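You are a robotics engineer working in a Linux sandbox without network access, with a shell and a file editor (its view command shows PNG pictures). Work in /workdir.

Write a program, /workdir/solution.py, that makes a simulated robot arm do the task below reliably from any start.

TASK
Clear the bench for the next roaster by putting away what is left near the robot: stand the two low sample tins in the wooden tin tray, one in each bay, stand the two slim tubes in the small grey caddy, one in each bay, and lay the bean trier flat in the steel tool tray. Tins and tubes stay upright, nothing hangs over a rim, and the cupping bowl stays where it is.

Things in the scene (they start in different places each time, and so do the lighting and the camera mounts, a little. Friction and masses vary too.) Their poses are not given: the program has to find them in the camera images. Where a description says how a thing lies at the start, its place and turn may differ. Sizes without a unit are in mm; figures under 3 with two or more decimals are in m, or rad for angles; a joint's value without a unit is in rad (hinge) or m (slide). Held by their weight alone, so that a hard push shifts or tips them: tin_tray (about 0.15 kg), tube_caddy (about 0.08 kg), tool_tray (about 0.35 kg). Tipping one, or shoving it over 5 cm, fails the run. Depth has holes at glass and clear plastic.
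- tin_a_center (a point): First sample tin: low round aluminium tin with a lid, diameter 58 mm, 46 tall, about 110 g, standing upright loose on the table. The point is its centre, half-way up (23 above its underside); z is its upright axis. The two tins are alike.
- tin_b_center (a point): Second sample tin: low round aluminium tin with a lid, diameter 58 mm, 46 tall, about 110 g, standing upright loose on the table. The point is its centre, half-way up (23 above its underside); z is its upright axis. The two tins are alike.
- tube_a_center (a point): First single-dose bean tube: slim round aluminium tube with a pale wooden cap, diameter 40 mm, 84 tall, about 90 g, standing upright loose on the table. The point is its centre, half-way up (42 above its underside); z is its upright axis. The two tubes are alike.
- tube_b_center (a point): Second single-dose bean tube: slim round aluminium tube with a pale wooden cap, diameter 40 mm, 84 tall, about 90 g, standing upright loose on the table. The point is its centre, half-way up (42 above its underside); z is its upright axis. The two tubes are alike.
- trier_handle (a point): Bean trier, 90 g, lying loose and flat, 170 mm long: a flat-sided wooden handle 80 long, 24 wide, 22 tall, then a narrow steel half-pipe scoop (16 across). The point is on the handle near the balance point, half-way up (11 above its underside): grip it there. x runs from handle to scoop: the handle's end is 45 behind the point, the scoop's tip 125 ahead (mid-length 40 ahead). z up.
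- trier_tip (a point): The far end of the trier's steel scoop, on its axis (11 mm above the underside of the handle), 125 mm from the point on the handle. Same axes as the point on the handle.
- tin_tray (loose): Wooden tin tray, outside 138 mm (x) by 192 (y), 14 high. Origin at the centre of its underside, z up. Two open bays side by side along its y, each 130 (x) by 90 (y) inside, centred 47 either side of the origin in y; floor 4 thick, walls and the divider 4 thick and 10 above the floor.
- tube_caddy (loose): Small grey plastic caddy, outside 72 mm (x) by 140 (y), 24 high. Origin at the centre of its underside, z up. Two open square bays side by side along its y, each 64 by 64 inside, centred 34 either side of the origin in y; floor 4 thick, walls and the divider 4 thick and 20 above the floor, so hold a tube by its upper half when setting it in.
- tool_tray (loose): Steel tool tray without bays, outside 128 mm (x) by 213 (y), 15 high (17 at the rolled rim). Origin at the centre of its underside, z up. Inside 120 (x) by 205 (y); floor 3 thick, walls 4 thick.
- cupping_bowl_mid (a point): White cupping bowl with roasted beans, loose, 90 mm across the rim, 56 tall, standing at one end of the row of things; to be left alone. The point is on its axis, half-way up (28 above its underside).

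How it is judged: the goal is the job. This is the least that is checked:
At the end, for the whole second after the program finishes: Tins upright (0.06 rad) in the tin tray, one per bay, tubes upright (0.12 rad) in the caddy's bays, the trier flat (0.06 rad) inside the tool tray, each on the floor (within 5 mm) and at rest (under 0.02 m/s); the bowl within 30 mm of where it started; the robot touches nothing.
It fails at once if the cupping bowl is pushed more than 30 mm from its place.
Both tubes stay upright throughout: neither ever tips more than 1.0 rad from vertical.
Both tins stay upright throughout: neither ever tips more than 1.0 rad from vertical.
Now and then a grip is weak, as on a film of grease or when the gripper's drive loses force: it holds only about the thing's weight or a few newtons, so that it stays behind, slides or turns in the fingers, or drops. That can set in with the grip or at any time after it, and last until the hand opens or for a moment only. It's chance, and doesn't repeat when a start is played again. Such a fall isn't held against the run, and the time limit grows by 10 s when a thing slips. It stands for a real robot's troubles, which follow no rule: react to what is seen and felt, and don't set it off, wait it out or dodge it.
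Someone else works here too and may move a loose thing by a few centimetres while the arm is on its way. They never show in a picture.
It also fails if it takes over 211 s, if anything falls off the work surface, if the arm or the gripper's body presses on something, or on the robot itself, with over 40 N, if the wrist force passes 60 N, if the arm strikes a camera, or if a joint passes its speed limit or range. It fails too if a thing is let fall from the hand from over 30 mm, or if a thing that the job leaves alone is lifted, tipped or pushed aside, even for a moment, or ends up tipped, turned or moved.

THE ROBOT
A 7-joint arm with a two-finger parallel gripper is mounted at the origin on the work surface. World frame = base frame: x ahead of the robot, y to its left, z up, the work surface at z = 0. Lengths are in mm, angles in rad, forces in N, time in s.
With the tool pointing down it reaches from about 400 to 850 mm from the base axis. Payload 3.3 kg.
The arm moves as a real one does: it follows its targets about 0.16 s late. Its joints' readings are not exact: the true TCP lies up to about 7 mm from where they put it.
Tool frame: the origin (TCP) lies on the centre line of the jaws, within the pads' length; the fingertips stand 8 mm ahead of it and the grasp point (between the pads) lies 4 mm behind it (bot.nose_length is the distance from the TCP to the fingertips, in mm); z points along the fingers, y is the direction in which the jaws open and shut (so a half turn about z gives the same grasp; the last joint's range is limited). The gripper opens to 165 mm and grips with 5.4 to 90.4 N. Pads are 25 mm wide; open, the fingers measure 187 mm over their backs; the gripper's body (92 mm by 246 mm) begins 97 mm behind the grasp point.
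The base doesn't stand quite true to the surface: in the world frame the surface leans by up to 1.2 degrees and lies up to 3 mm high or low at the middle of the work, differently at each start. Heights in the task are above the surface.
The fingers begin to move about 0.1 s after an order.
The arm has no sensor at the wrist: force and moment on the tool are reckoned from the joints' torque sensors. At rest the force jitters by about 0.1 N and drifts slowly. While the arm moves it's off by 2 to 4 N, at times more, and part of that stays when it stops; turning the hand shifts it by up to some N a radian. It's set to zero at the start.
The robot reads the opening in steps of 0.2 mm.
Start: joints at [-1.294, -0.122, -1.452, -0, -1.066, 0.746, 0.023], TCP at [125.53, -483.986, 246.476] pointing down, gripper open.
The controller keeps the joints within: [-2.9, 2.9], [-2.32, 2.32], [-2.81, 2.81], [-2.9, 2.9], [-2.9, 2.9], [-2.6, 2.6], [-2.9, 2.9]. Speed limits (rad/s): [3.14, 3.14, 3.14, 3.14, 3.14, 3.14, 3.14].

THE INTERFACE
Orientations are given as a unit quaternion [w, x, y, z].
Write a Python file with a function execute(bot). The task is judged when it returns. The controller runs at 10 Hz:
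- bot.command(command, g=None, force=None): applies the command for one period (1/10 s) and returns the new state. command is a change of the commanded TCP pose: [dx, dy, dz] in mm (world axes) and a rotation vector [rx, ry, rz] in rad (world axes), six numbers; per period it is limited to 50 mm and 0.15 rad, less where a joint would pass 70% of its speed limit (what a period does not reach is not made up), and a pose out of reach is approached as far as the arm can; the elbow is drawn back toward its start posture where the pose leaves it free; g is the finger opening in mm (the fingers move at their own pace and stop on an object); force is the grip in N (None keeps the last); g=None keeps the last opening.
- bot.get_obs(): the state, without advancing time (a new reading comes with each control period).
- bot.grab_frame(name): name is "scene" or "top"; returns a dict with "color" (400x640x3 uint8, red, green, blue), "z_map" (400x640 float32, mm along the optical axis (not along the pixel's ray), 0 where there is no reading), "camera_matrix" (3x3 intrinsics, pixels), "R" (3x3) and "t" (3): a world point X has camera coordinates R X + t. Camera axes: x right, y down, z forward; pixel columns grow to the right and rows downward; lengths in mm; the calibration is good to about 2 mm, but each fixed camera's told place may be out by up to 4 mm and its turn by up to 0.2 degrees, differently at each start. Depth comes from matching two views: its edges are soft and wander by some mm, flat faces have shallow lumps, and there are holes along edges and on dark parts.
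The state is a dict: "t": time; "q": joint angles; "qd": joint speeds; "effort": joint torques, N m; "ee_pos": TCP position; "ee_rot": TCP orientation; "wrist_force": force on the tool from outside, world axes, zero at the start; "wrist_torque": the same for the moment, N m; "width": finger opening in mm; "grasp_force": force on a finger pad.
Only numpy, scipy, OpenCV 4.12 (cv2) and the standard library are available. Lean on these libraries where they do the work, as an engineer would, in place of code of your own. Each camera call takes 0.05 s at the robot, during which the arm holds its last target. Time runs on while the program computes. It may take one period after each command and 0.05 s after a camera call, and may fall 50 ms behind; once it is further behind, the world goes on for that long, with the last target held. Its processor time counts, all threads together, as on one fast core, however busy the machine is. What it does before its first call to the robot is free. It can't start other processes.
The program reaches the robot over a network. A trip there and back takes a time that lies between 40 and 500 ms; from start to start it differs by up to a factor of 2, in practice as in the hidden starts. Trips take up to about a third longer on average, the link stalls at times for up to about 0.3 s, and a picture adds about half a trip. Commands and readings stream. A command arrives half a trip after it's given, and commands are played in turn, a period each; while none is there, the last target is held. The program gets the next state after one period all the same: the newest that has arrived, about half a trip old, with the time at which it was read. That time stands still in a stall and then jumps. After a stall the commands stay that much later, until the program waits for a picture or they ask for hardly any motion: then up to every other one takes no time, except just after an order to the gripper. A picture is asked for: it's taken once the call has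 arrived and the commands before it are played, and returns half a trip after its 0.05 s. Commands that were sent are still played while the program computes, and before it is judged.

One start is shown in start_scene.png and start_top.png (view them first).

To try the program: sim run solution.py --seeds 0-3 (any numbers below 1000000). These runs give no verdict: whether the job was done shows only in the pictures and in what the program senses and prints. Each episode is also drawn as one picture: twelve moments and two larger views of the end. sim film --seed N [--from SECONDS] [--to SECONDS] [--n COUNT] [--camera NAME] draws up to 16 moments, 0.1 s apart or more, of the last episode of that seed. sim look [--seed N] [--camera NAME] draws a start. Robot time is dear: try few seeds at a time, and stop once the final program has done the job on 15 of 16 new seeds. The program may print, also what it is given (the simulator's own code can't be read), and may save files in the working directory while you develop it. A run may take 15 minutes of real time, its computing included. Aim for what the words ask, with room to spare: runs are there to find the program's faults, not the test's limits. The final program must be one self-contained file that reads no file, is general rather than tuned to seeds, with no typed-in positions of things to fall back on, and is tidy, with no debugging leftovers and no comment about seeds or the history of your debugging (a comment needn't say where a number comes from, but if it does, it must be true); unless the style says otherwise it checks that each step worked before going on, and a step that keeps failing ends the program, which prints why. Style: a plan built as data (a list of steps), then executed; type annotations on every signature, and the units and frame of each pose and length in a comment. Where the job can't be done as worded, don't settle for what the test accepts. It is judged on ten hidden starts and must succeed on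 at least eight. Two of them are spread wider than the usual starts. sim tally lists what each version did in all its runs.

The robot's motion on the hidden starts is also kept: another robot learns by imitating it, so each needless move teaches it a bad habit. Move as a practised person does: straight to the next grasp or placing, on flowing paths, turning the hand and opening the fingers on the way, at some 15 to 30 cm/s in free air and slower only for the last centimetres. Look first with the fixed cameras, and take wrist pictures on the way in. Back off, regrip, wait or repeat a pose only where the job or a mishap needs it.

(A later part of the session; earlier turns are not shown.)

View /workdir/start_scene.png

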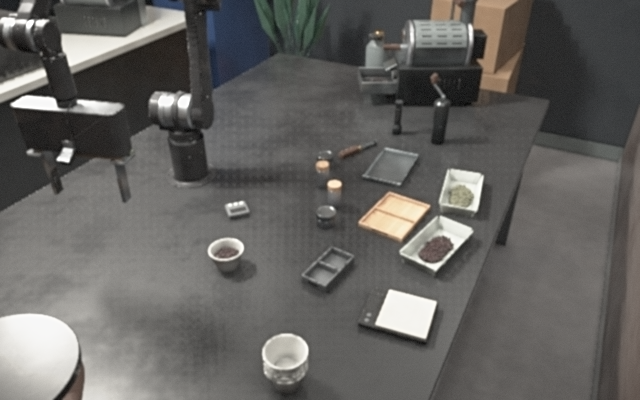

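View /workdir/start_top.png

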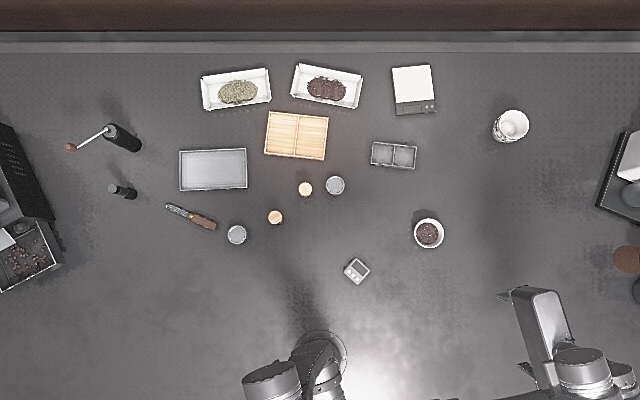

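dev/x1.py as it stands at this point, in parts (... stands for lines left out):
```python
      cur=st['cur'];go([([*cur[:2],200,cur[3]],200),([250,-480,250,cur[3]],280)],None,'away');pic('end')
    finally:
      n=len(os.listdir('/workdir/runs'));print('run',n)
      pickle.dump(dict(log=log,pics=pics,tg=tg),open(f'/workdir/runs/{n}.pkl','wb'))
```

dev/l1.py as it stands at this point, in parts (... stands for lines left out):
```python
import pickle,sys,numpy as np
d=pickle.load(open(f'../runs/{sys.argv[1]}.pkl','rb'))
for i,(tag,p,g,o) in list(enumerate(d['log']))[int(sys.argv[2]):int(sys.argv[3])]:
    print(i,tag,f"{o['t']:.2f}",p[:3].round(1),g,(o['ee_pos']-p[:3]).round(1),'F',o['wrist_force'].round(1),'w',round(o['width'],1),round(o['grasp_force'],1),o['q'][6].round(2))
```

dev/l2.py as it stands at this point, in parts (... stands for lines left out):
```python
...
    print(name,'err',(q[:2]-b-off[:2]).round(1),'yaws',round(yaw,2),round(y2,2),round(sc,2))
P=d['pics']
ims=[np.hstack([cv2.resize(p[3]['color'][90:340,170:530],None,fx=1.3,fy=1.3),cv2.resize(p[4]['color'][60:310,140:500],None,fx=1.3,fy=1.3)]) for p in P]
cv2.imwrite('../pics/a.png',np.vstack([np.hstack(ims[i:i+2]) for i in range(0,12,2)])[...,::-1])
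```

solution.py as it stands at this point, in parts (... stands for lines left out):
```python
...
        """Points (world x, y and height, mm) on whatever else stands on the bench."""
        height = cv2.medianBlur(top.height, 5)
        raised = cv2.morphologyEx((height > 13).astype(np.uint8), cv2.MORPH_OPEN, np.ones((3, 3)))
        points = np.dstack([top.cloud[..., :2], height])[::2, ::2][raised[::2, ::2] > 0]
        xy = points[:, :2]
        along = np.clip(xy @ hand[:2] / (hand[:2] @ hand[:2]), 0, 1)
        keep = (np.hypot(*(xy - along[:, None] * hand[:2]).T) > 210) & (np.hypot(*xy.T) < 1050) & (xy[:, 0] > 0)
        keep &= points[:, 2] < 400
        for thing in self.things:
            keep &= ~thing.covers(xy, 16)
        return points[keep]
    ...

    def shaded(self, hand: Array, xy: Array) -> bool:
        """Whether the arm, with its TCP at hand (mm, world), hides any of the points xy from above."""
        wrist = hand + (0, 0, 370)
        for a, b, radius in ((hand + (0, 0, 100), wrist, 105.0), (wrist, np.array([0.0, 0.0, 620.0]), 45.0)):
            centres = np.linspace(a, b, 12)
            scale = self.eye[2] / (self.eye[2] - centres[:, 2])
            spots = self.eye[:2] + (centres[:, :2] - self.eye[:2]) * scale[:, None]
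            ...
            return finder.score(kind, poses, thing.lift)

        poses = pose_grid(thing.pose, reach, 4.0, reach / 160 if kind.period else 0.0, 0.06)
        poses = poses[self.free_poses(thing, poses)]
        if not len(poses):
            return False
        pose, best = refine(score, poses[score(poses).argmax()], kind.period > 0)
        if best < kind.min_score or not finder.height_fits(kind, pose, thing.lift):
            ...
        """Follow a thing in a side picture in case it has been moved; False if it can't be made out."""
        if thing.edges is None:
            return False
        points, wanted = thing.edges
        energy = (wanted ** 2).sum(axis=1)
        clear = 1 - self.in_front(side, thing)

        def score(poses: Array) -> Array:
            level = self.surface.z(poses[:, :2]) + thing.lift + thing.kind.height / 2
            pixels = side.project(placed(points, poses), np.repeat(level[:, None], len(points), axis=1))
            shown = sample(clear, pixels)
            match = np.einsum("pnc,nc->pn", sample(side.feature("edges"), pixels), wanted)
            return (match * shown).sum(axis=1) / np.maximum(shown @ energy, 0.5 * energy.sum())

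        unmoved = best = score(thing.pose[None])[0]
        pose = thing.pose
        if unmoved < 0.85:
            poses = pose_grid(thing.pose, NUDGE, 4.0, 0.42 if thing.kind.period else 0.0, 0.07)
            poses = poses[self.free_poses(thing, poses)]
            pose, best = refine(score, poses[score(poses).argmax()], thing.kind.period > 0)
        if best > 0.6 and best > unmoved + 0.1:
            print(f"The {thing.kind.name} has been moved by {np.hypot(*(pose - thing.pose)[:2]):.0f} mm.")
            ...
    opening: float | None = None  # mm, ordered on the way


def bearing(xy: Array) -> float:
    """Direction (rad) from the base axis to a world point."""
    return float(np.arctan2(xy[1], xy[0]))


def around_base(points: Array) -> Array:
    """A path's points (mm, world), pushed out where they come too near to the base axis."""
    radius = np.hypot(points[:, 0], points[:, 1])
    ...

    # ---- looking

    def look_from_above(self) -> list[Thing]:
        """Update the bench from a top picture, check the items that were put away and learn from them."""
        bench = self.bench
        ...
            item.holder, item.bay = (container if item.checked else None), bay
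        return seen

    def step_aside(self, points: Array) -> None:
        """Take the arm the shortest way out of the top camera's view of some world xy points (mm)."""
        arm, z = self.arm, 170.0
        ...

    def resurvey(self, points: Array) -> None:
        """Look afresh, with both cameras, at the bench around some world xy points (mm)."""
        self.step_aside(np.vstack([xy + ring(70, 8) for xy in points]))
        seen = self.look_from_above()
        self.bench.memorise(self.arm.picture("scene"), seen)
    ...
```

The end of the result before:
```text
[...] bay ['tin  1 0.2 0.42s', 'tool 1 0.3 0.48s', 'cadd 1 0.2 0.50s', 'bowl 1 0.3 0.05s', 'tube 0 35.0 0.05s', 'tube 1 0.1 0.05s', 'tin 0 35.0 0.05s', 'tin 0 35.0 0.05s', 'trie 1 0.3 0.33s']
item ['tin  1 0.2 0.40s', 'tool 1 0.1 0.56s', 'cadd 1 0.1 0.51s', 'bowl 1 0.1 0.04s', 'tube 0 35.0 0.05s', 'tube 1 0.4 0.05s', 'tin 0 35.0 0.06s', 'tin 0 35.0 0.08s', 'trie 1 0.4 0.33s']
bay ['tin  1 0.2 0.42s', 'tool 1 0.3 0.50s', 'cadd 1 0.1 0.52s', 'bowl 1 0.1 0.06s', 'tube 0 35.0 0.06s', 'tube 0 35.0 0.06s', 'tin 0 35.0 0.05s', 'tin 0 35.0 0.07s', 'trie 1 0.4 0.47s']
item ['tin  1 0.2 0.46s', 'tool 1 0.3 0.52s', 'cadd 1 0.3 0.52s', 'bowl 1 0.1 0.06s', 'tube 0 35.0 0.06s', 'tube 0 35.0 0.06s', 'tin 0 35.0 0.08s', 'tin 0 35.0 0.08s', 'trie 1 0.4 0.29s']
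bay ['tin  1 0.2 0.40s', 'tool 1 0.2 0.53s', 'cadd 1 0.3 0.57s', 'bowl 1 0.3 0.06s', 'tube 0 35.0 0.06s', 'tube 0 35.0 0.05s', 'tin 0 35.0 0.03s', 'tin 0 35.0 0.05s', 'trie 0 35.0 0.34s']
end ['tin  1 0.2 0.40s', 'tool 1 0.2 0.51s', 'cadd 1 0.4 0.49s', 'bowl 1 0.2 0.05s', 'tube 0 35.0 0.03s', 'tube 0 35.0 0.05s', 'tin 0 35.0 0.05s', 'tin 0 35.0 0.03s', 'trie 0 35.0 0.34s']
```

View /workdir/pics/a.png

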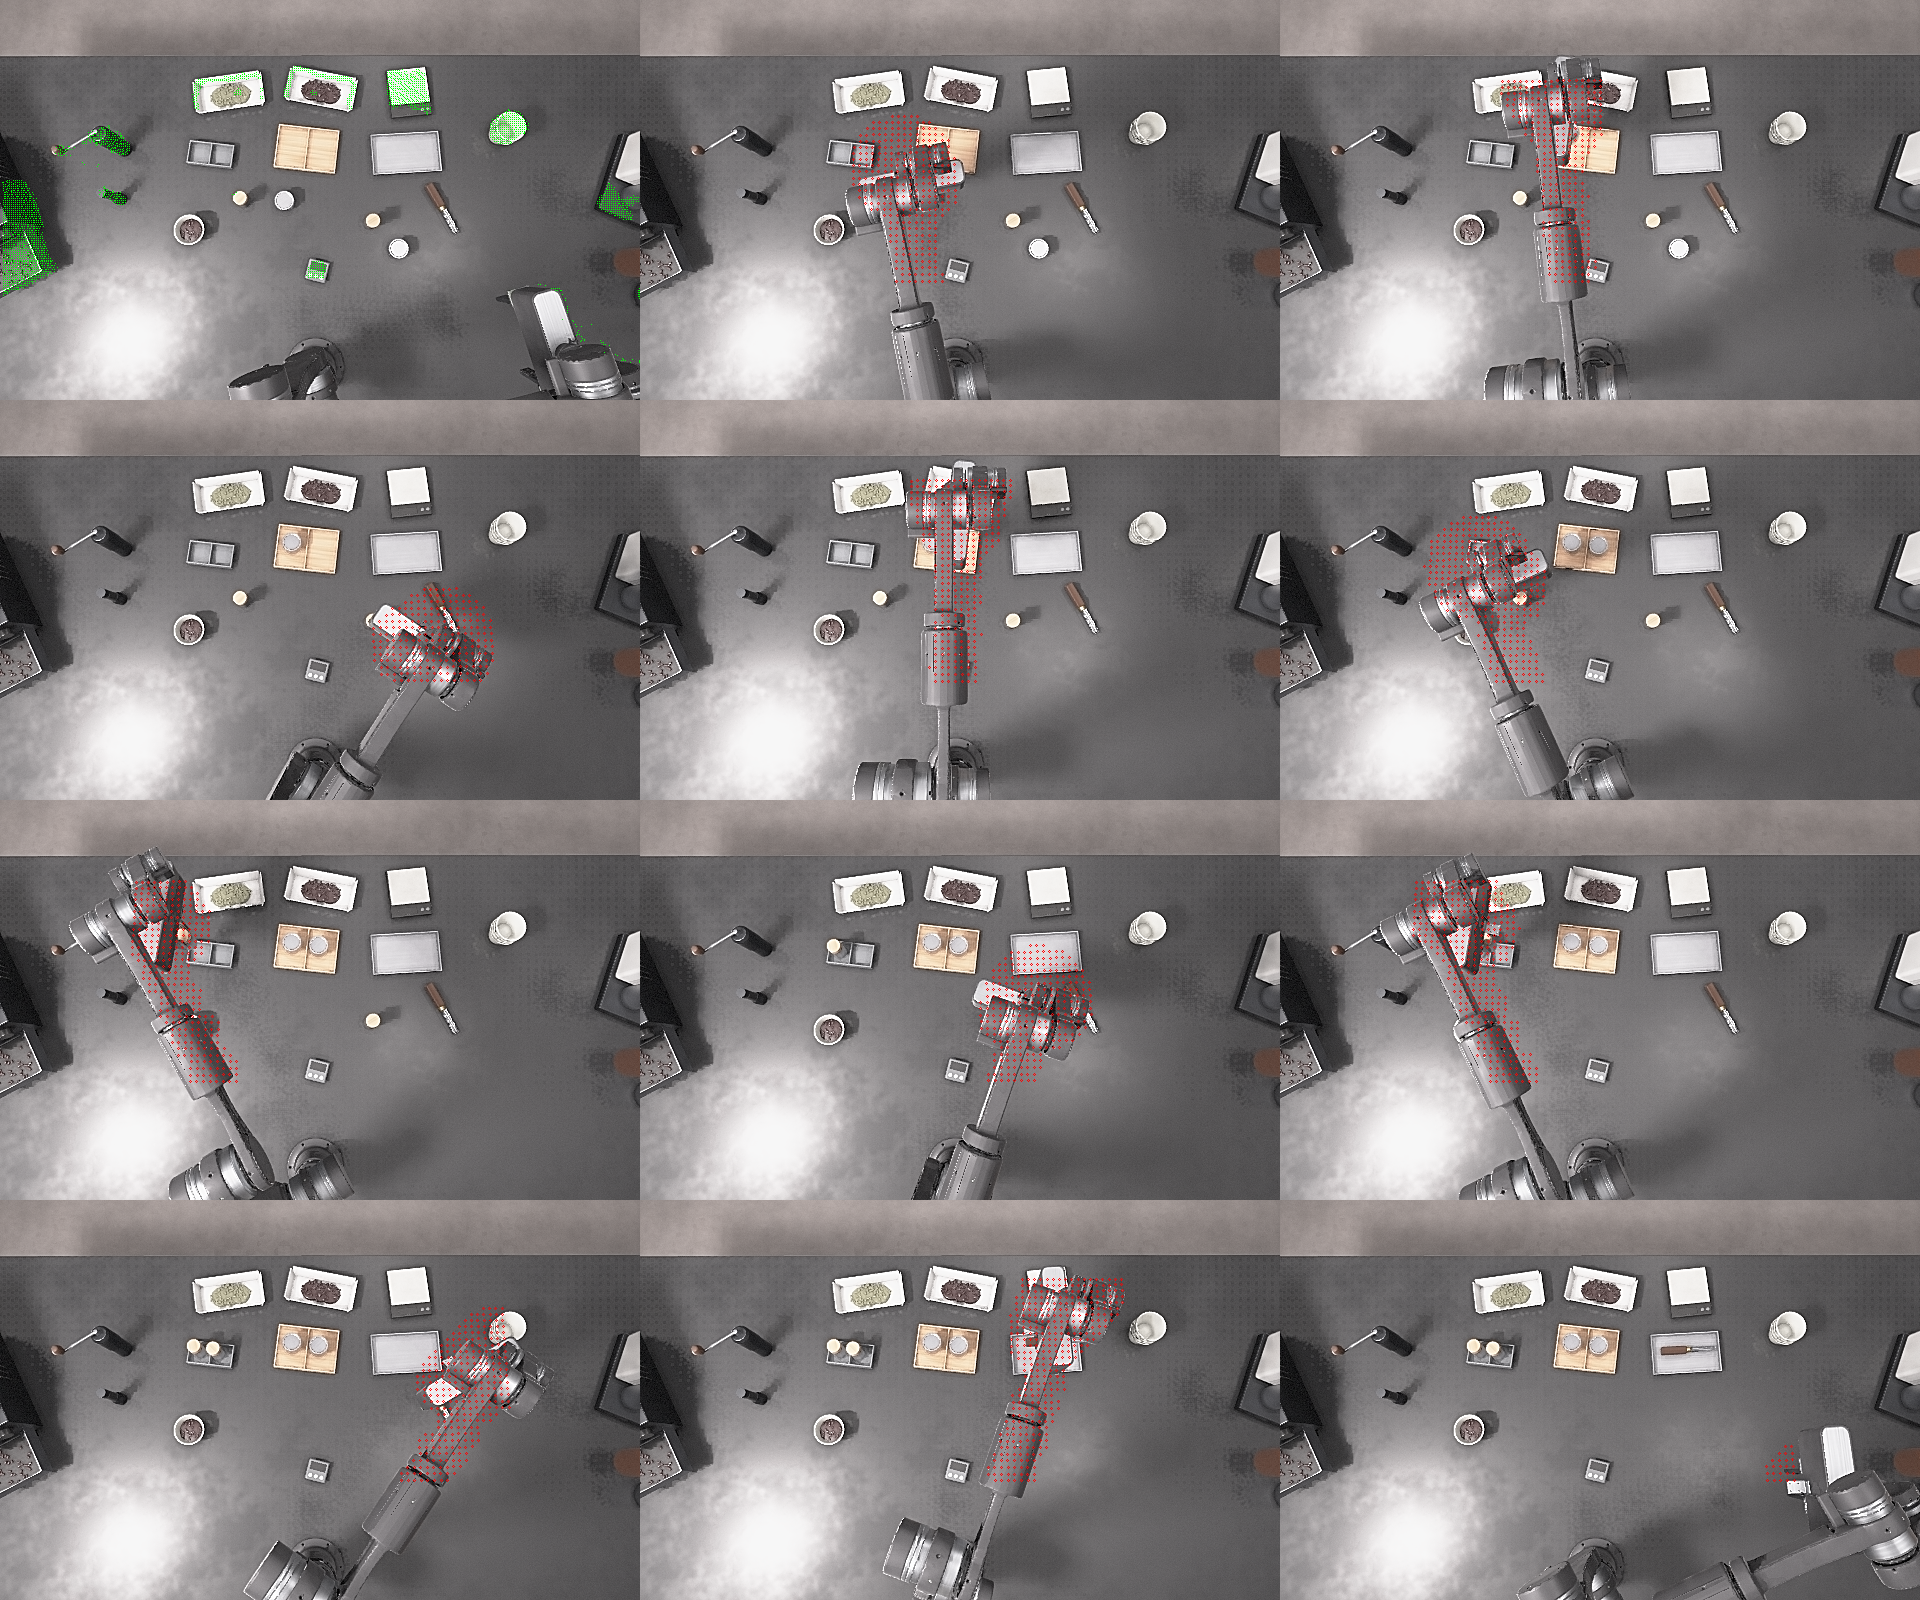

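```bash
cd /workdir; python3 - <<'E'
s=open('solution.py').read()
def rep(a,b):
    global s
    assert s.count(a)==1,(s.count(a),a)
    s=s.replace(a,b)
rep('''        wrist = hand + (0, 0, 370)
        for a, b, radius in ((hand + (0, 0, 100), wrist, 105.0), (wrist, np.array([0.0, 0.0, 620.0]), 45.0)):
''','''        wrist = hand + np.r_[-70 * turn(bearing(hand))[:, 0], 430]
        for a, b, radius in ((hand + (0, 0, 130), wrist, 110.0), (wrist, np.array([0.0, 0.0, 750.0]), 50.0)):
''')
rep('''        points = np.dstack([top.cloud[..., :2], height])[::2, ::2][raised[::2, ::2] > 0]
        xy = points[:, :2]
        along = np.clip(xy @ hand[:2] / (hand[:2] @ hand[:2]), 0, 1)
        keep = (np.hypot(*(xy - along[:, None] * hand[:2]).T) > 210) & (np.hypot(*xy.T) < 1050) & (xy[:, 0] > 0)
        keep &= points[:, 2] < 400
''','''        along = np.clip(top.cloud[..., :2] @ hand[:2] / (hand[:2] @ hand[:2]), 0, 1)
        robot = raised & (np.linalg.norm(top.cloud[..., :2] - along[..., None] * hand[:2], axis=2) < 190)
        raised[cv2.dilate(robot, np.ones((15, 15))) > 0] = 0
        points = np.dstack([top.cloud[..., :2], height])[::2, ::2][raised[::2, ::2] > 0]
        xy = points[:, :2]
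        keep = (np.hypot(*xy.T) < 1050) & (xy[:, 0] > 0) & (points[:, 2] < 400)
''')
rep('''        points, wanted = thing.edges
        energy = (wanted ** 2).sum(axis=1)
        clear = 1 - self.in_front(side, thing)

        def score(poses: Array) -> Array:
''','''        clear = 1 - self.in_front(side, thing)

        def score(poses: Array, stride: int = 1) -> Array:
            points, wanted = (part[::stride] for part in thing.edges)
            energy = (wanted ** 2).sum(axis=1)
''')
rep('''        if unmoved < 0.85:''','''        if unmoved < 0.82:''')
rep('''            poses = poses[self.free_poses(thing, poses)]
            pose, best = refine(score, poses[score(poses).argmax()], thing''','''            poses = poses[self.free_poses(thing, poses)]
            poses = poses[np.argsort(-score(poses, 5))[:300]]
            pose, best = refine(score, poses[score(poses).argmax()], thing''')
a=s.index('def bearing(');b=s.index('def around_base');f=s[a:b];s=s[:a]+s[b:]
rep('def ring(',f+'def ring(')
open('solution.py','w').write(s)
E
cat > dev/wrap.py <<'E'


import pickle, os, time, traceback
_execute=execute
class Rec:
    def __init__(s,bot): s.b=bot;s.nose_length=bot.nose_length;s.log=[];s.pics=[];s.tag=''
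    def get_obs(s): return s.b.get_obs()
    def command(s,c,g=None,force=None):
        o=s.b.command(c,g=g,force=force);s.log.append((s.tag,np.array(c),g,o));return o
    def grab_frame(s,n):
        f=s.b.grab_frame(n);s.pics.append((s.tag,n,s.b.get_obs(),f));return f
def execute(bot):
    r=Rec(bot)
    def spy(cls,name,show):
        f=getattr(cls,name)
        def g(self,*a,**k):
            old=r.tag;r.tag=name
            try: out=f(self,*a,**k)
            finally: r.tag=old
            m=show(self,a,out)
            if m: print(f"  [{bot.get_obs()['t']:.1f}] {name} {m}")
            return out
        setattr(cls,name,g)
    spy(Job,'pick',lambda s,a,o:f"{a[0].item.kind.name} {s.grasp.hand.round(2)} h={s.grasp.tcp_height:.1f} w={s.arm.state['width']:.1f}")
    spy(Job,'set_down',lambda s,a,o:f"early={o:.1f} yaw={a[0][3]:.2f}")
    spy(Job,'lower',lambda s,a,o:o and f"touch {o-a[0][2]:.1f}")
    spy(Job,'travel',lambda s,a,o:None);spy(Job,'release',lambda s,a,o:None)
    spy(Job,'step_aside',lambda s,a,o:f"{s.arm.pose.round(0)}")
    spy(HandEye,'learn',lambda s,a,o:f"e={s.offset.round(1)} sd={np.sqrt(np.diag(s.covariance)).round(1)} res={(a[1]-a[0]@s.offset).round(1)}")
    spy(Job,'inspect',lambda s,a,o:str([(t.kind.name,round(play(t,t.holder,t.bay),1)) for t in s.bench.things if t.holder]))
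    spy(Job,'look_from_above',lambda s,a,o:None)
    if 'HOOK' in globals(): HOOK(r)
    try: _execute(r)
    except Exception: print(traceback.format_exc())
    finally:
        n=int(time.time()*10)%1000000;print('run',n)
        pickle.dump(dict(log=r.log,pics=r.pics),open(f'/workdir/runs/{n}.pkl','wb'))
E
cat > dev/go.sh <<'E'
cd /workdir; cat solution.py dev/wrap.py $2 > dev/w.py; sim run dev/w.py --seeds $1
E
time sh dev/go.sh 1-3
```

```text
seed 1: ran (61.52 s, 0.5 s of it while the program computed)
  peaks (forces smoothed over 0.04 s; joint_speed as a share of its limit): {'wrist_N': 15.81, 'joint_speed': 0.5}
  printed:
      [6.2] pick tin [ 392.9  -174.9    25.63   -0.42    0.  ] h=25.0 w=57.8
      [9.8] set_down early=-0.3 yaw=-0.63
      [14.5] learn e=[4.9 6.2] sd=[4.2 3.3] res=[2.1 0.2]
      [17.2] pick tin [ 5.0403e+02  2.5871e+02  2.5040e+01 -3.0000e-01  0.0000e+00] h=25.0 w=57.8
      [22.6] set_down early=-0.1 yaw=-1.27
      [25.9] learn e=[3.2 5.7] sd=[2.2 2.6] res=[ 0.7 -1.6]
      [28.4] pick tube [432.78  10.3   52.5   -0.69   0.  ] h=52.0 w=39.6
      [34.4] set_down early=-2.7 yaw=-0.19
      [37.8] learn e=[1.2 8.9] sd=[1.9 1.7] res=[-2.3  3.4]
      [40.7] pick trier [425.72 440.21  14.75  -1.21   0.  ] h=13.0 w=23.9
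      [45.7] set_down early=1.1 yaw=-1.59
      [51.2] pick tube [410.82  93.11  53.06  -1.44   0.  ] h=52.0 w=39.6
      [54.1] learn e=[0.6 9. ] sd=[1.4 1.6] res=[ 1.2 -5.2]
      [57.3] set_down early=-2.2 yaw=-1.22
      [59.4] step_aside [493. 359. 170.  -1.   0.]
      [60.0] learn e=[0.2 9. ] sd=[1.3 1.6] res=[-1.1  1.4]
      [60.0] inspect [('tube', 5.5), ('tube', 10.5), ('tin', 9.1), ('tin', 12.7), ('trier', 12.0)]
    Done: every item was seen in its place.
    run 181427
seed 2: ran (65.75 s, 0.49 s of it while the program computed)
  peaks (forces smoothed over 0.04 s; joint_speed as a share of its limit): {'wrist_N': 17.35, 'joint_speed': 0.38}; upsets: ['tin_a was moved 19 mm at 3.0 s']
  printed:
    The tin has been moved by 20 mm.
      [7.6] pick tin [ 4.111e+02 -1.851e+02  2.234e+01  2.300e-01  0.000e+00] h=25.0 w=57.6
      [13.4] set_down early=-1.6 yaw=1.03
      [16.1] learn e=[3.8 1. ] sd=[2.9 3.3] res=[1.6 0.4]
      [18.6] pick tin [378.23 221.95  27.72   0.79   0.  ] h=25.0 w=57.6
      [23.2] set_down early=-2.0 yaw=0.63
      [26.2] learn e=[4.2 2.4] sd=[2.9 2.8] res=[0.6 1.9]
      [29.3] pick trier [429.85 359.64  17.99   1.67   0.  ] h=13.0 w=23.9
      [35.3] set_down early=-0.8 yaw=1.46
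      [40.9] pick tube [ 360.75 -250.76   48.07    1.35    0.  ] h=52.0 w=39.6
      [43.8] learn e=[8.5 5.5] sd=[1.7 2.2] res=[ 2.6 -6.5]
      [46.8] set_down early=-2.3 yaw=1.25
      [49.5] learn e=[8.7 5.6] sd=[1.5 2.3] res=[0.9 2.9]
      [52.1] pick tube [442.72  36.51  52.63   1.42   0.  ] h=52.0 w=39.6
    Could not place the tube: the tube slipped out of the fingers.
      [56.7] pick tube [442.72  36.51  52.63   1.45   0.  ] h=52.0 w=39.6
      [61.7] set_down early=-1.8 yaw=1.41
      [63.6] step_aside [ 597. -127.  170.    1.    0.]
      [64.2] learn e=[8.6 5.5] sd=[1.3 2.3] res=[0.1 2. ]
      [64.2] inspect [('tube', 10.0), ('tube', 9.0), ('tin', 13.4), ('tin', 14.9), ('trier', 11.8)]
    Done: every item was seen in its place.
    run 181724
seed 3: ran (56.74 s, 0.6 s of it while the program computed)
  peaks (forces smoothed over 0.04 s; joint_speed as a share of its limit): {'wrist_N': 14.1, 'joint_speed': 0.4}; upsets: ['tin_a was moved 25 mm at 2.3 s']
  printed:
    The tin has been moved by 25 mm.
      [6.0] pick tin [ 433.9  -217.1    23.09   -0.46    0.  ] h=25.0 w=57.6
      [9.3] set_down early=1.8 yaw=-0.64
      [12.7] learn e=[1.9 2.3] sd=[4.2 3.3] res=[ 1.2 -0.2]
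      [15.2] pick tin [4.5752e+02 1.1000e+00 2.4360e+01 1.0000e-02 0.0000e+00] h=25.0 w=57.6
      [20.1] set_down early=-2.0 yaw=-0.65
      [23.7] learn e=[3.2 1.1] sd=[3.8 2.7] res=[ 1.2 -0.2]
      [26.3] pick tube [4.8965e+02 1.4087e+02 5.2560e+01 4.0000e-02 0.0000e+00] h=52.0 w=39.6
      [29.7] set_down early=-0.5 yaw=-0.03
      [34.4] pick tube [415.25 230.87  51.19   0.     0.  ] h=52.0 w=39.6
      [39.4] set_down early=-0.9 yaw=-0.85
      [44.4] pick trier [466.15 338.87  13.7   -1.56   0.  ] h=13.0 w=23.9
      [47.9] learn e=[2.9 1.6] sd=[3.  2.3] res=[-0.4  0.4]
      [50.1] set_down early=-1.8 yaw=-1.65
      [52.1] step_aside [ 586. -169.  170.   -2.    0.]
      [52.8] learn e=[4.  0.9] sd=[1.6 1.6] res=[0.4 0.9]
    Could not inspect the result: a tube is not seen in its place.
      [53.4] step_aside [ 586. -169.  170.   -2.    0.]
      [54.8] step_aside [ 586. -169.  170.   -2.    0.]
      [55.3] inspect [('tube', 11.4), ('tube', 10.9), ('tin', 14.1), ('tin', 15.0), ('trier', 16.3)]
    Done: every item was seen in its place.
    run 181250
seed 1 drawn, picture: /workdir/pics/film_28_1.png
seed 2 drawn, picture: /workdir/pics/film_28_2.png
seed 3 drawn, picture: /workdir/pics/film_28_3.png
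3 run

real	3m10.137s
user	0m0.068s
sys	0m0.024s
```

View /workdir/pics/film_28_1.png

```bash
cd /workdir/dev; cat > l3.py <<'E'
import pickle,sys,numpy as np
d=pickle.load(open(f'../runs/{sys.argv[1]}.pkl','rb'))
for tag,c,g,o in d['log']:
  if float(sys.argv[2])<=o['t']<=float(sys.argv[3]):
    print(tag[:7],f"{o['t']:.2f}",c[:3].round(1),c[5].round(2),g and round(g),o['ee_pos'].round(1),'F',o['wrist_force'].round(1),'w',round(o['width'],1),round(o['grasp_force'],1))
E
python3 l3.py 181724 50 58; python3 l3.py 181250 17 22
cat > pv.py <<'E'
import pickle,sys,numpy as np,cv2
d=pickle.load(open(f'../runs/{sys.argv[1]}.pkl','rb'))
P=[p for p in d['pics'] if (sys.argv[2]=='all' or p[1]==sys.argv[2]) and float(sys.argv[3])<=p[2]['t']<=float(sys.argv[4])]
ims=[]
for p in P:
    im=cv2.resize(p[3]['color'][60:340,120:540],None,fx=1.5,fy=1.5,interpolation=cv2.INTER_CUBIC);cv2.putText(im,f"{p[2]['t']:.1f}",(5,20),0,.7,(255,255,0),2);ims.append(im)
while len(ims)%3: ims.append(ims[0]*0)
cv2.imwrite('../pics/a.png',np.vstack([np.hstack(ims[i:i+3]) for i in range(0,len(ims),3)])[...,::-1])
E
python3 pv.py 181250 top 0 99
```

View /workdir/pics/a.png

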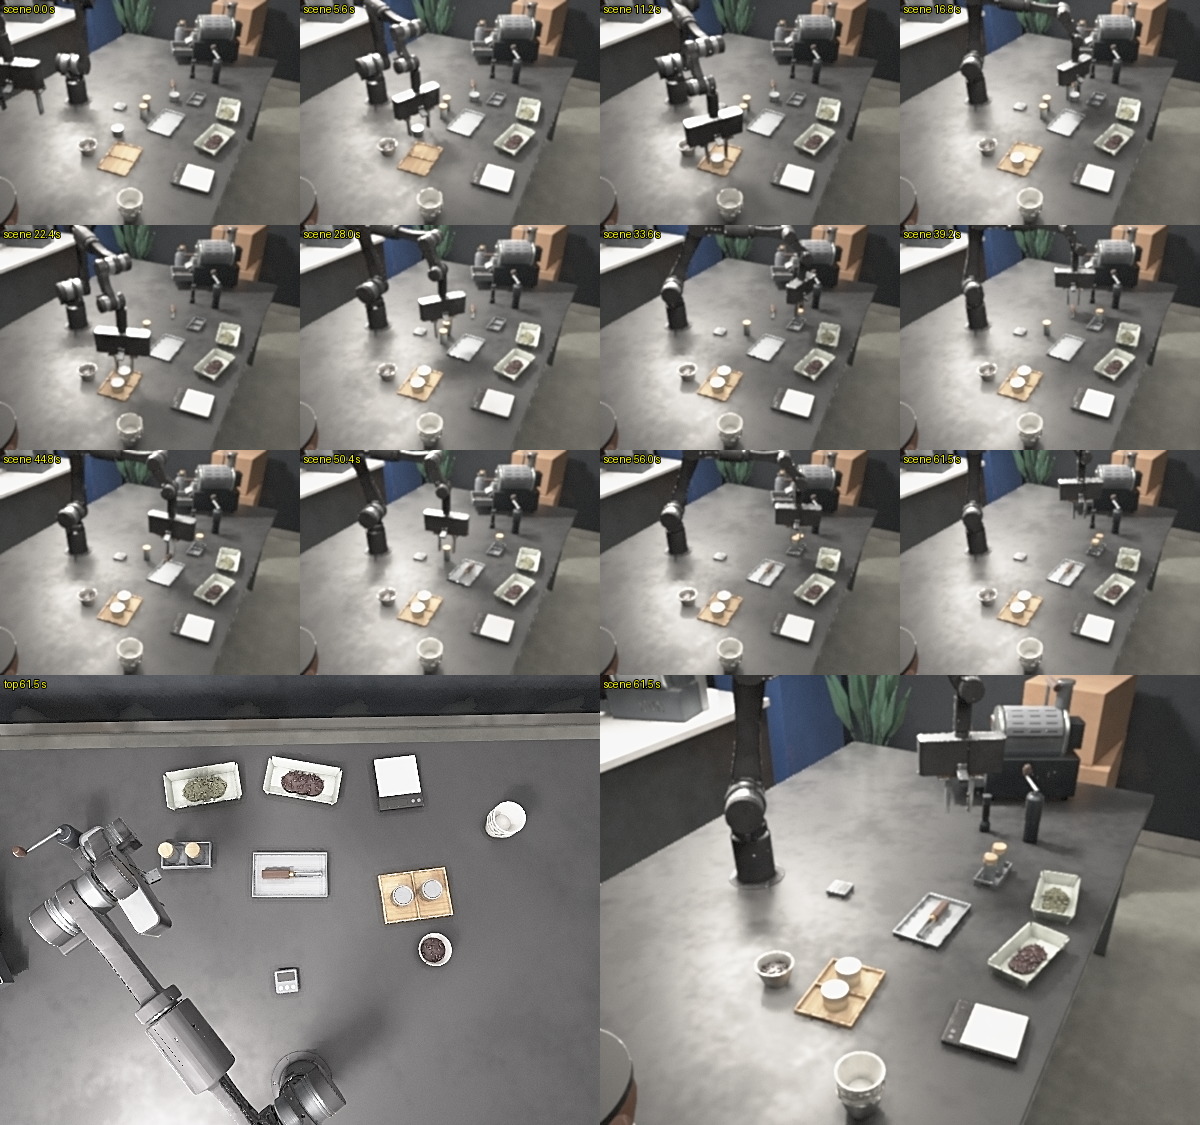

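```text
lower 50.15 [-0.  -0.  -0.9] 0.0 None [443.2  36.4 120.3] F [-0.3  0.8  0.1] w 72.1 0.0
lower 50.24 [-0.  -0.  -3.7] 0.0 72 [443.2  36.5 120.3] F [-0.1  0.8  0.2] w 72.1 0.0
lower 50.33 [-0. -0. -8.] 0.0 72 [443.2  36.5 120.3] F [-0.2  0.9  0.2] w 72.1 0.0
lower 50.45 [ -0.  -0. -12.] 0.0 72 [443.2  36.5 120.2] F [-0.   0.9  0.3] w 72.1 0.0
lower 50.55 [ -0.   -0.  -13.4] 0.0 72 [442.8  36.4 119.4] F [-0.5  1.   1.1] w 72.1 0.0
lower 50.64 [ -0.   -0.  -11.6] 0.0 72 [442.6  36.4 116.9] F [-0.5  0.2  0.8] w 72.1 0.0
lower 50.75 [-0.  -0.  -8.3] 0.0 72 [443.3  36.5 110.2] F [-0.7  1.2  1.6] w 72.1 0.0
lower 50.85 [-0.  -0.  -5.1] 0.0 72 [443.2  36.5  99.9] F [-1.   0.9  1.5] w 72.1 0.0
lower 50.92 [-0.  -0.  -2.9] 0.0 72 [443.1  36.4  92. ] F [-1.5  1.7  1.5] w 72.1 0.0
lower 51.04 [ 0.   0.  -1.5] 0.0 72 [442.9  36.4  78. ] F [-1.5  1.5  2.9] w 72.1 0.0
lower 51.15 [ 0.   0.  -0.6] 0.0 72 [442.7  36.4  67.5] F [-1.4  1.8  0.5] w 72.1 0.0
lower 51.24 [ 0.   0.  -0.1] 0.0 72 [442.7  36.3  61.2] F [-1.5  1.4 -0.4] w 72.1 0.0
pick 51.34 [0. 0. 0.] 0.0 63 [442.9  36.4  56.8] F [-1.7  1.4  0.2] w 72.1 0.0
pick 51.41 [0. 0. 0.] 0.0 54 [443.   36.4  55. ] F [-0.9  0.8  0.5] w 72.1 0.0
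pick 51.52 [0. 0. 0.] 0.0 45 [443.1  36.4  53.4] F [-0.3  0.8  1.6] w 72.1 0.0
pick 51.62 [0. 0. 0.] 0.0 36 [443.1  36.4  52.8] F [-0.5  0.7  1.9] w 72.1 0.0
pick 51.72 [0. 0. 0.] 0.0 0.0 [443.2  36.4  52.5] F [-0.9  0.4  1.7] w 66.5 0.0
pick 51.83 [0. 0. 0.] 0.0 0.0 [443.2  36.4  52.4] F [-1.1  0.6  1.6] w 57.3 0.0
pick 51.93 [0. 0. 0.] 0.0 0.0 [443.3  36.4  52.4] F [-1.1  0.7  1.7] w 47.9 0.0
pick 52.00 [0. 0. 0.] 0.0 0.0 [443.3  36.4  52.3] F [-1.1  0.8  1.8] w 41.7 0.0
pick 52.10 [0. 0. 0.] 0.0 0.0 [443.4  36.4  52.3] F [-0.9  0.8  2.4] w 39.6 18.0
travel 52.23 [0.  0.  1.1] 0.0 None [443.4  36.4  52.3] F [-0.7  0.8  2.3] w 39.9 4.5
travel 52.31 [0.  0.  4.6] 0.0 None [443.3  36.4  52.2] F [-0.6  0.9  2. ] w 39.9 3.5
travel 52.42 [ 0.  0. 10.] 0.0 None [443.2  36.4  52.2] F [-0.5  0.9  1.8] w 39.9 3.5
travel 52.49 [ 0.   0.  15.4] 0.0 None [443.1  36.4  52.1] F [-0.6  0.7  2.1] w 39.9 3.5
travel 52.59 [ 0.   0.  18.9] 0.0 None [442.9  36.3  52.1] F [-0.5  1.1  1.5] w 39.9 3.5
travel 52.71 [ 0.2 -0.  19.9] -0.0 None [442.2  36.3  52.5] F [-0.5  0.4 -0.5] w 39.9 3.5
travel 52.83 [ 2.2 -0.2 18.4] -0.0 None [440.7  36.2  58.7] F [-2.6  0.1 -3.7] w 39.9 3.5
travel 52.90 [ 7.4 -0.7 14.7] -0.0 None [441.1  36.2  67.2] F [-2.   0.6 -3.2] w 39.9 3.5
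travel 53.01 [15.  -1.4  9.3] -0.0 None [442.3  36.3  84.4] F [-0.6  0.6 -2.6] w 39.7 3.5
travel 53.12 [22.2 -2.   4.1] -0.01 None [443.4  36.5 106.6] F [-1.8  1.6 -1.6] w 6.6 0.0
travel 53.23 [14.4 -1.3  2.7] -0.0 None [444.8  36.6 125.9] F [-2.   0.4 -1.2] w 0.8 0.0
travel 53.34 [ 6.7 -0.6  1.2] -0.0 None [449.9  36.5 146.6] F [-4.4  2.1 -0.3] w 0.5 0.0
travel 53.43 [-1.2  0.1 -0.9] 0.0 None [457.8  35.8 158.3] F [-3.2  1.3 -2.7] w 0.5 0.0
travel 53.52 [-5.1  0.5 -3.9] 0.0 None [470.3  34.7 165.5] F [-3.9  1.3 -1.4] w 0.5 0.0
travel 53.64 [-11.1   1.   -8.5] 0.01 72 [493.4  32.8 171.4] F [-4.3  2.3 -0. ] w 0.5 0.0
travel 53.73 [-16.    1.5 -12.2] 0.01 72 [504.7  31.8 173.4] F [-1.5  0.8  0.6] w 0.5 0.0
travel 53.83 [-16.2   1.5 -12.4] 0.01 72 [509.1  30.9 173.3] F [-1.7  1.3  0.1] w 0.5 0.0
travel 53.92 [-11.5   1.1  -8.9] 0.01 72 [508.5  30.8 172.5] F [-1.8  1.1  2.6] w 0.5 0.0
travel 54.03 [-5.4  0.5 -4.3] 0.0 72 [502.9  30.5 166.2] F [0.3 0.4 2.3] w 9.4 0.0
travel 54.14 [-1.4  0.1 -1.2] 0.0 72 [489.6  30.9 155.9] F [-0.3  0.4  1.4] w 35.6 0.0
travel 54.23 [-0.1  0.  -0.1] 0.0 72 [475.5  32.2 145.4] F [-0.9  1.4 -0.8] w 59.6 0.0
lower 54.83 [ 0.   0.  -0.9] 0.0 None [443.3  36.4 120.6] F [-1.5 -0.1  1.1] w 72.1 0.0
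lower 54.88 [ 0.   0.  -3.7] 0.0 72 [443.2  36.4 120.6] F [-1.2 -0.2  1. ] w 72.1 0.0
lower 55.04 [ 0.  0. -8.] 0.0 72 [443.1  36.5 120.4] F [-1.3 -0.1  1. ] w 72.1 0.0
lower 55.12 [  0.   0. -12.] 0.0 72 [443.1  36.5 120.3] F [-1.5 -0.2  1.3] w 72.1 0.0
lower 55.23 [  0.    0.  -13.4] 0.0 72 [442.9  36.5 119.5] F [-1.5  0.4  2.4] w 72.1 0.0
lower 55.35 [  0.    0.  -11.6] 0.0 72 [442.2  36.4 117. ] F [-2.5  1.2  2.1] w 72.1 0.0
lower 55.44 [ 0.   0.  -8.3] 0.0 72 [443.   36.5 113.4] F [-2.3  0.4  1. ] w 72.1 0.0
lower 55.52 [ 0.   0.  -5.1] 0.0 72 [443.2  36.5 107.8] F [-1.8  0.2  1.8] w 72.1 0.0
lower 55.63 [ 0.   0.  -2.9] 0.0 72 [443.3  36.5  96.1] F [-2.3  1.2  1. ] w 72.1 0.0
lower 55.75 [ 0.   0.  -1.5] 0.0 72 [442.8  36.5  81.4] F [-1.4  0.7  1.2] w 72.1 0.0
lower 55.85 [ 0.   0.  -0.6] 0.0 72 [442.6  36.4  70.5] F [-1.2  1.3  2.8] w 72.1 0.0
lower 55.86 [ 0.   0.  -0.1] 0.0 72 [442.6  36.4  69.7] F [-1.3  0.1  2.7] w 72.1 0.0
pick 56.04 [0. 0. 0.] 0.0 63 [442.8  36.4  58. ] F [-2.6  0.3 -0.4] w 72.1 0.0
pick 56.15 [0. 0. 0.] 0.0 54 [443.   36.4  54.9] F [-2.2  1.   1. ] w 72.1 0.0
pick 56.23 [0. 0. 0.] 0.0 45 [443.   36.4  53.8] F [-1.8  1.5  1.5] w 72.1 0.0
pick 56.27 [0. 0. 0.] 0.0 36 [443.1  36.4  53.4] F [-1.4  1.3  1.2] w 72.1 0.0
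pick 56.45 [0. 0. 0.] 0.0 0.0 [443.1  36.4  52.6] F [-1.8  1.3  0.6] w 64.7 0.0
pick 56.53 [0. 0. 0.] 0.0 0.0 [443.1  36.5  52.5] F [-1.8  1.3  0.6] w 56.8 0.0
pick 56.63 [0. 0. 0.] 0.0 0.0 [443.1  36.4  52.4] F [-1.7  1.3  0.6] w 47.9 0.0
pick 56.73 [0. 0. 0.] 0.0 0.0 [443.2  36.4  52.4] F [-2.1  0.9  1. ] w 39.6 18.0
travel 56.83 [0.  0.  1.1] 0.0 None [443.2  36.4  52.4] F [-2.2  1.   0.9] w 39.6 18.0
travel 56.93 [0.  0.  4.6] 0.0 None [443.2  36.5  52.4] F [-2.2  0.9  1.1] w 39.6 18.0
travel 57.02 [ 0.  0. 10.] 0.0 None [443.3  36.4  52.4] F [-2.4  0.8  1.7] w 39.6 18.0
travel 57.12 [ 0.   0.  15.4] 0.0 None [443.3  36.4  52.4] F [-2.5  0.9  2.2] w 39.6 18.0
travel 57.22 [ 0.   0.  18.9] 0.0 None [443.2  36.4  52.4] F [-1.8  0.9  1.4] w 39.6 18.0
travel 57.26 [ 0.2 -0.  19.9] -0.0 None [443.2  36.4  52.4] F [-1.9  0.8  1.5] w 39.6 18.0
travel 57.44 [ 2.2 -0.2 18.4] -0.0 None [440.4  36.2  59.8] F [-1.5  0.8 -3.6] w 39.6 18.0
travel 57.53 [ 7.4 -0.7 14.7] -0.0 None [441.   36.3  71.4] F [-2.   2.4 -3.7] w 39.6 18.0
travel 57.64 [15.  -1.4  9.3] -0.0 None [442.7  36.4  89.8] F [-2.5  0.1 -2.1] w 39.6 18.0
travel 57.73 [22.2 -2.   4.1] -0.01 None [443.2  36.5 105.8] F [-1.3  1.5 -2.5] w 39.6 18.0
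travel 57.79 [26.6 -2.4  0.9] -0.01 None [443.5  36.5 116.5] F [-1.9  1.4 -1.5] w 39.6 18.0
travel 57.94 [27.9 -2.6  0. ] -0.01 None [448.5  36.6 143.8] F [-3.7  0.7 -2.4] w 39.6 18.0
travel 17.02 [  7.4 -23.    0. ] -0.05 None [ 505.7 -148.7  105.4] F [-0.8  0.4 -2.1] w 57.6 18.0
travel 17.07 [  5.5 -17.2   0. ] -0.03 None [ 509.2 -159.8  105.4] F [-1.   0.8 -2.6] w 57.6 18.0
travel 17.23 [ 3.2 -9.9  0. ] -0.02 None [ 523.5 -204.2  105.5] F [-0.4  1.4 -3. ] w 57.6 18.0
travel 17.32 [ 1.3 -3.9  0. ] -0.01 None [ 530.6 -226.4  105.5] F [-2.1  1.1 -2.5] w 57.6 18.0
travel 17.45 [ 0.2 -0.8  0. ] -0.0 None [ 541.8 -261.6  105.5] F [ 0.1  0.3 -3.6] w 57.6 18.0
lower 18.14 [ 0.   0.  -0.9] 0.0 None [ 565.1 -331.6  103.7] F [-0.4 -1.8 -1.6] w 57.6 18.0
lower 18.24 [ 0.   0.  -3.7] 0.0 None [ 565.2 -331.1  103.6] F [-0.  -2.7 -1.5] w 57.6 18.0
lower 18.34 [ 0.  0. -8.] 0.0 None [ 565.3 -331.2  103.5] F [ 0.7 -1.7 -1.4] w 57.6 18.0
lower 18.44 [  0.    0.  -12.3] 0.0 None [ 565.6 -331.9  103.3] F [ 0.3 -1.9 -2. ] w 57.6 18.0
lower 18.52 [  0.    0.  -14.4] 0.0 None [ 566.2 -332.7  103. ] F [ 0.3 -2.  -2. ] w 57.6 18.0
lower 18.62 [  0.    0.  -13.2] 0.0 None [ 567.5 -334.   101. ] F [ 0.6  0.2 -0.8] w 57.6 18.0
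lower 18.70 [ 0.   0.  -9.9] 0.0 None [ 567.4 -334.3   95.1] F [-1.3  0.6 -0. ] w 57.6 18.0
lower 18.83 [ 0.   0.  -6.4] 0.0 None [ 566.1 -333.8   80.3] F [ 0.2 -0.2  0.1] w 57.6 18.0
lower 18.92 [ 0.   0.  -3.7] 0.0 None [ 565.9 -333.8   69.5] F [-0.5 -0.6 -0.3] w 57.6 18.0
lower 19.03 [ 0.  0. -2.] 0.0 None [ 565.3 -333.5   54.2] F [-0.6 -1.2 -0.6] w 57.6 18.0
lower 19.13 [ 0.   0.  -0.9] 0.0 None [ 564.9 -333.4   44.1] F [-1.6 -0.1 -1.3] w 57.6 18.0
lower 19.16 [ 0.   0.  -0.2] 0.0 None [ 565.  -333.4   42.1] F [-1.1 -0.9 -2.1] w 57.6 18.0
set_dow 19.26 [0. 0. 0.] 0.0 None [ 565.2 -333.5   36.3] F [-1.6 -0.9  0.2] w 57.6 18.0
set_dow 19.43 [0. 0. 0.] 0.0 None [ 565.5 -333.7   30.6] F [-1.  -1.  -0.2] w 57.6 18.0
set_dow 19.54 [0. 0. 0.] 0.0 None [ 565.5 -333.7   29. ] F [-0.8 -1.2 -0.9] w 57.6 18.0
set_dow 19.61 [0. 0. 0.] 0.0 None [ 565.5 -333.8   28.5] F [-0.9 -1.2 -1. ] w 57.6 18.0
set_dow 19.74 [ 0.   0.  -0.8] 0.0 None [ 565.6 -333.8   28.2] F [-0.6 -1.  -0.6] w 57.6 18.0
set_dow 19.84 [ 0.   0.  -0.8] 0.0 None [ 565.6 -333.9   28.1] F [-0.6 -0.9 -0.6] w 57.6 18.0
set_dow 19.94 [ 0.   0.  -0.8] 0.0 None [ 565.7 -333.9   28. ] F [-0.5 -0.6 -0.4] w 57.6 18.0
set_dow 20.03 [ 0.   0.  -0.8] 0.0 None [ 565.8 -334.    28. ] F [-0.8 -0.4 -0.3] w 57.6 18.0
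set_dow 20.14 [ 0.   0.  -0.8] 0.0 None [ 565.9 -334.1   27.6] F [-0.8 -0.2  1.8] w 57.6 18.0
release 20.24 [0. 0. 0.] 0.0 74 [ 566.  -334.1   27.6] F [-2.3 -0.1  4.1] w 57.6 18.0
release 20.34 [0. 0. 0.] 0.0 74 [ 566.  -334.1   27.5] F [-3.3  0.6  8.1] w 57.6 18.0
release 20.44 [0. 0. 0.] 0.0 74 [ 566.  -334.1   27.5] F [-3.9  1.4 10.7] w 57.6 18.0
release 20.54 [0. 0. 0.] 0.0 74 [ 566.  -334.1   27.5] F [-4.4  1.8 12.8] w 57.6 18.0
release 20.63 [0. 0. 0.] 0.0 74 [ 567.4 -334.9   25. ] F [ 0.2 -1.  -0.8] w 69.5 0.0
travel 20.74 [0.  0.  1.1] 0.0 None [ 565.1 -333.6   23.7] F [-1.8 -0.5  0.3] w 73.6 0.0
travel 20.83 [0.  0.  4.6] 0.0 None [ 565.  -333.6   23.4] F [-1.2 -0.8 -0.2] w 73.9 0.0
travel 20.93 [ 0.  0. 10.] 0.0 None [ 565.1 -333.6   23.4] F [-0.7 -1.  -0. ] w 73.9 0.0
travel 21.04 [ 0.   0.  15.4] 0.0 None [ 565.  -333.6   23.4] F [-0.6 -0.8 -0.1] w 74.1 0.0
travel 21.12 [-0.   0.3 18.7] 0.0 None [ 564.7 -333.4   23.4] F [-0.7 -0.8 -0.3] w 74.1 0.0
travel 21.23 [-0.4  2.3 18.3] 0.0 None [ 563.3 -332.5   24. ] F [-0.8 -1.2 -1.8] w 74.1 0.0
travel 21.32 [-1.2  7.6 14.5] 0.01 82 [ 563.  -332.3   29.5] F [-0.4 -0.3 -3.1] w 74.1 0.0
travel 21.44 [-2.4 15.1  9. ] 0.02 82 [ 564.3 -333.    46.3] F [-0.5 -0.2 -3.9] w 74.1 0.0
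travel 21.51 [-3.5 22.2  4. ] 0.03 82 [ 564.9 -333.4   58.2] F [-0.  -0.3 -3. ] w 74.1 0.0
travel 21.64 [-4.1 26.4  0.9] 0.04 82 [ 565.3 -332.6   83.3] F [-0.2 -0.6 -2.7] w 74.1 0.0
travel 21.73 [-4.3 27.7  0. ] 0.04 82 [ 565.2 -329.8   98.3] F [ 2.1 -1.  -1.3] w 80.5 0.0
travel 21.82 [-4.3 27.7  0. ] 0.04 82 [ 563.  -319.9  110.3] F [-1.8 -2.6 -0.8] w 81.8 0.0
travel 21.93 [-4.3 27.7  0. ] 0.04 82 [ 561.6 -301.4  118.6] F [-0.6 -3.1 -1. ] w 81.9 0.0
travel 21.98 [-4.3 27.7  0. ] 0.04 82 [ 559.5 -287.7  120.9] F [-0.  -2.  -2.2] w 81.9 0.0
```

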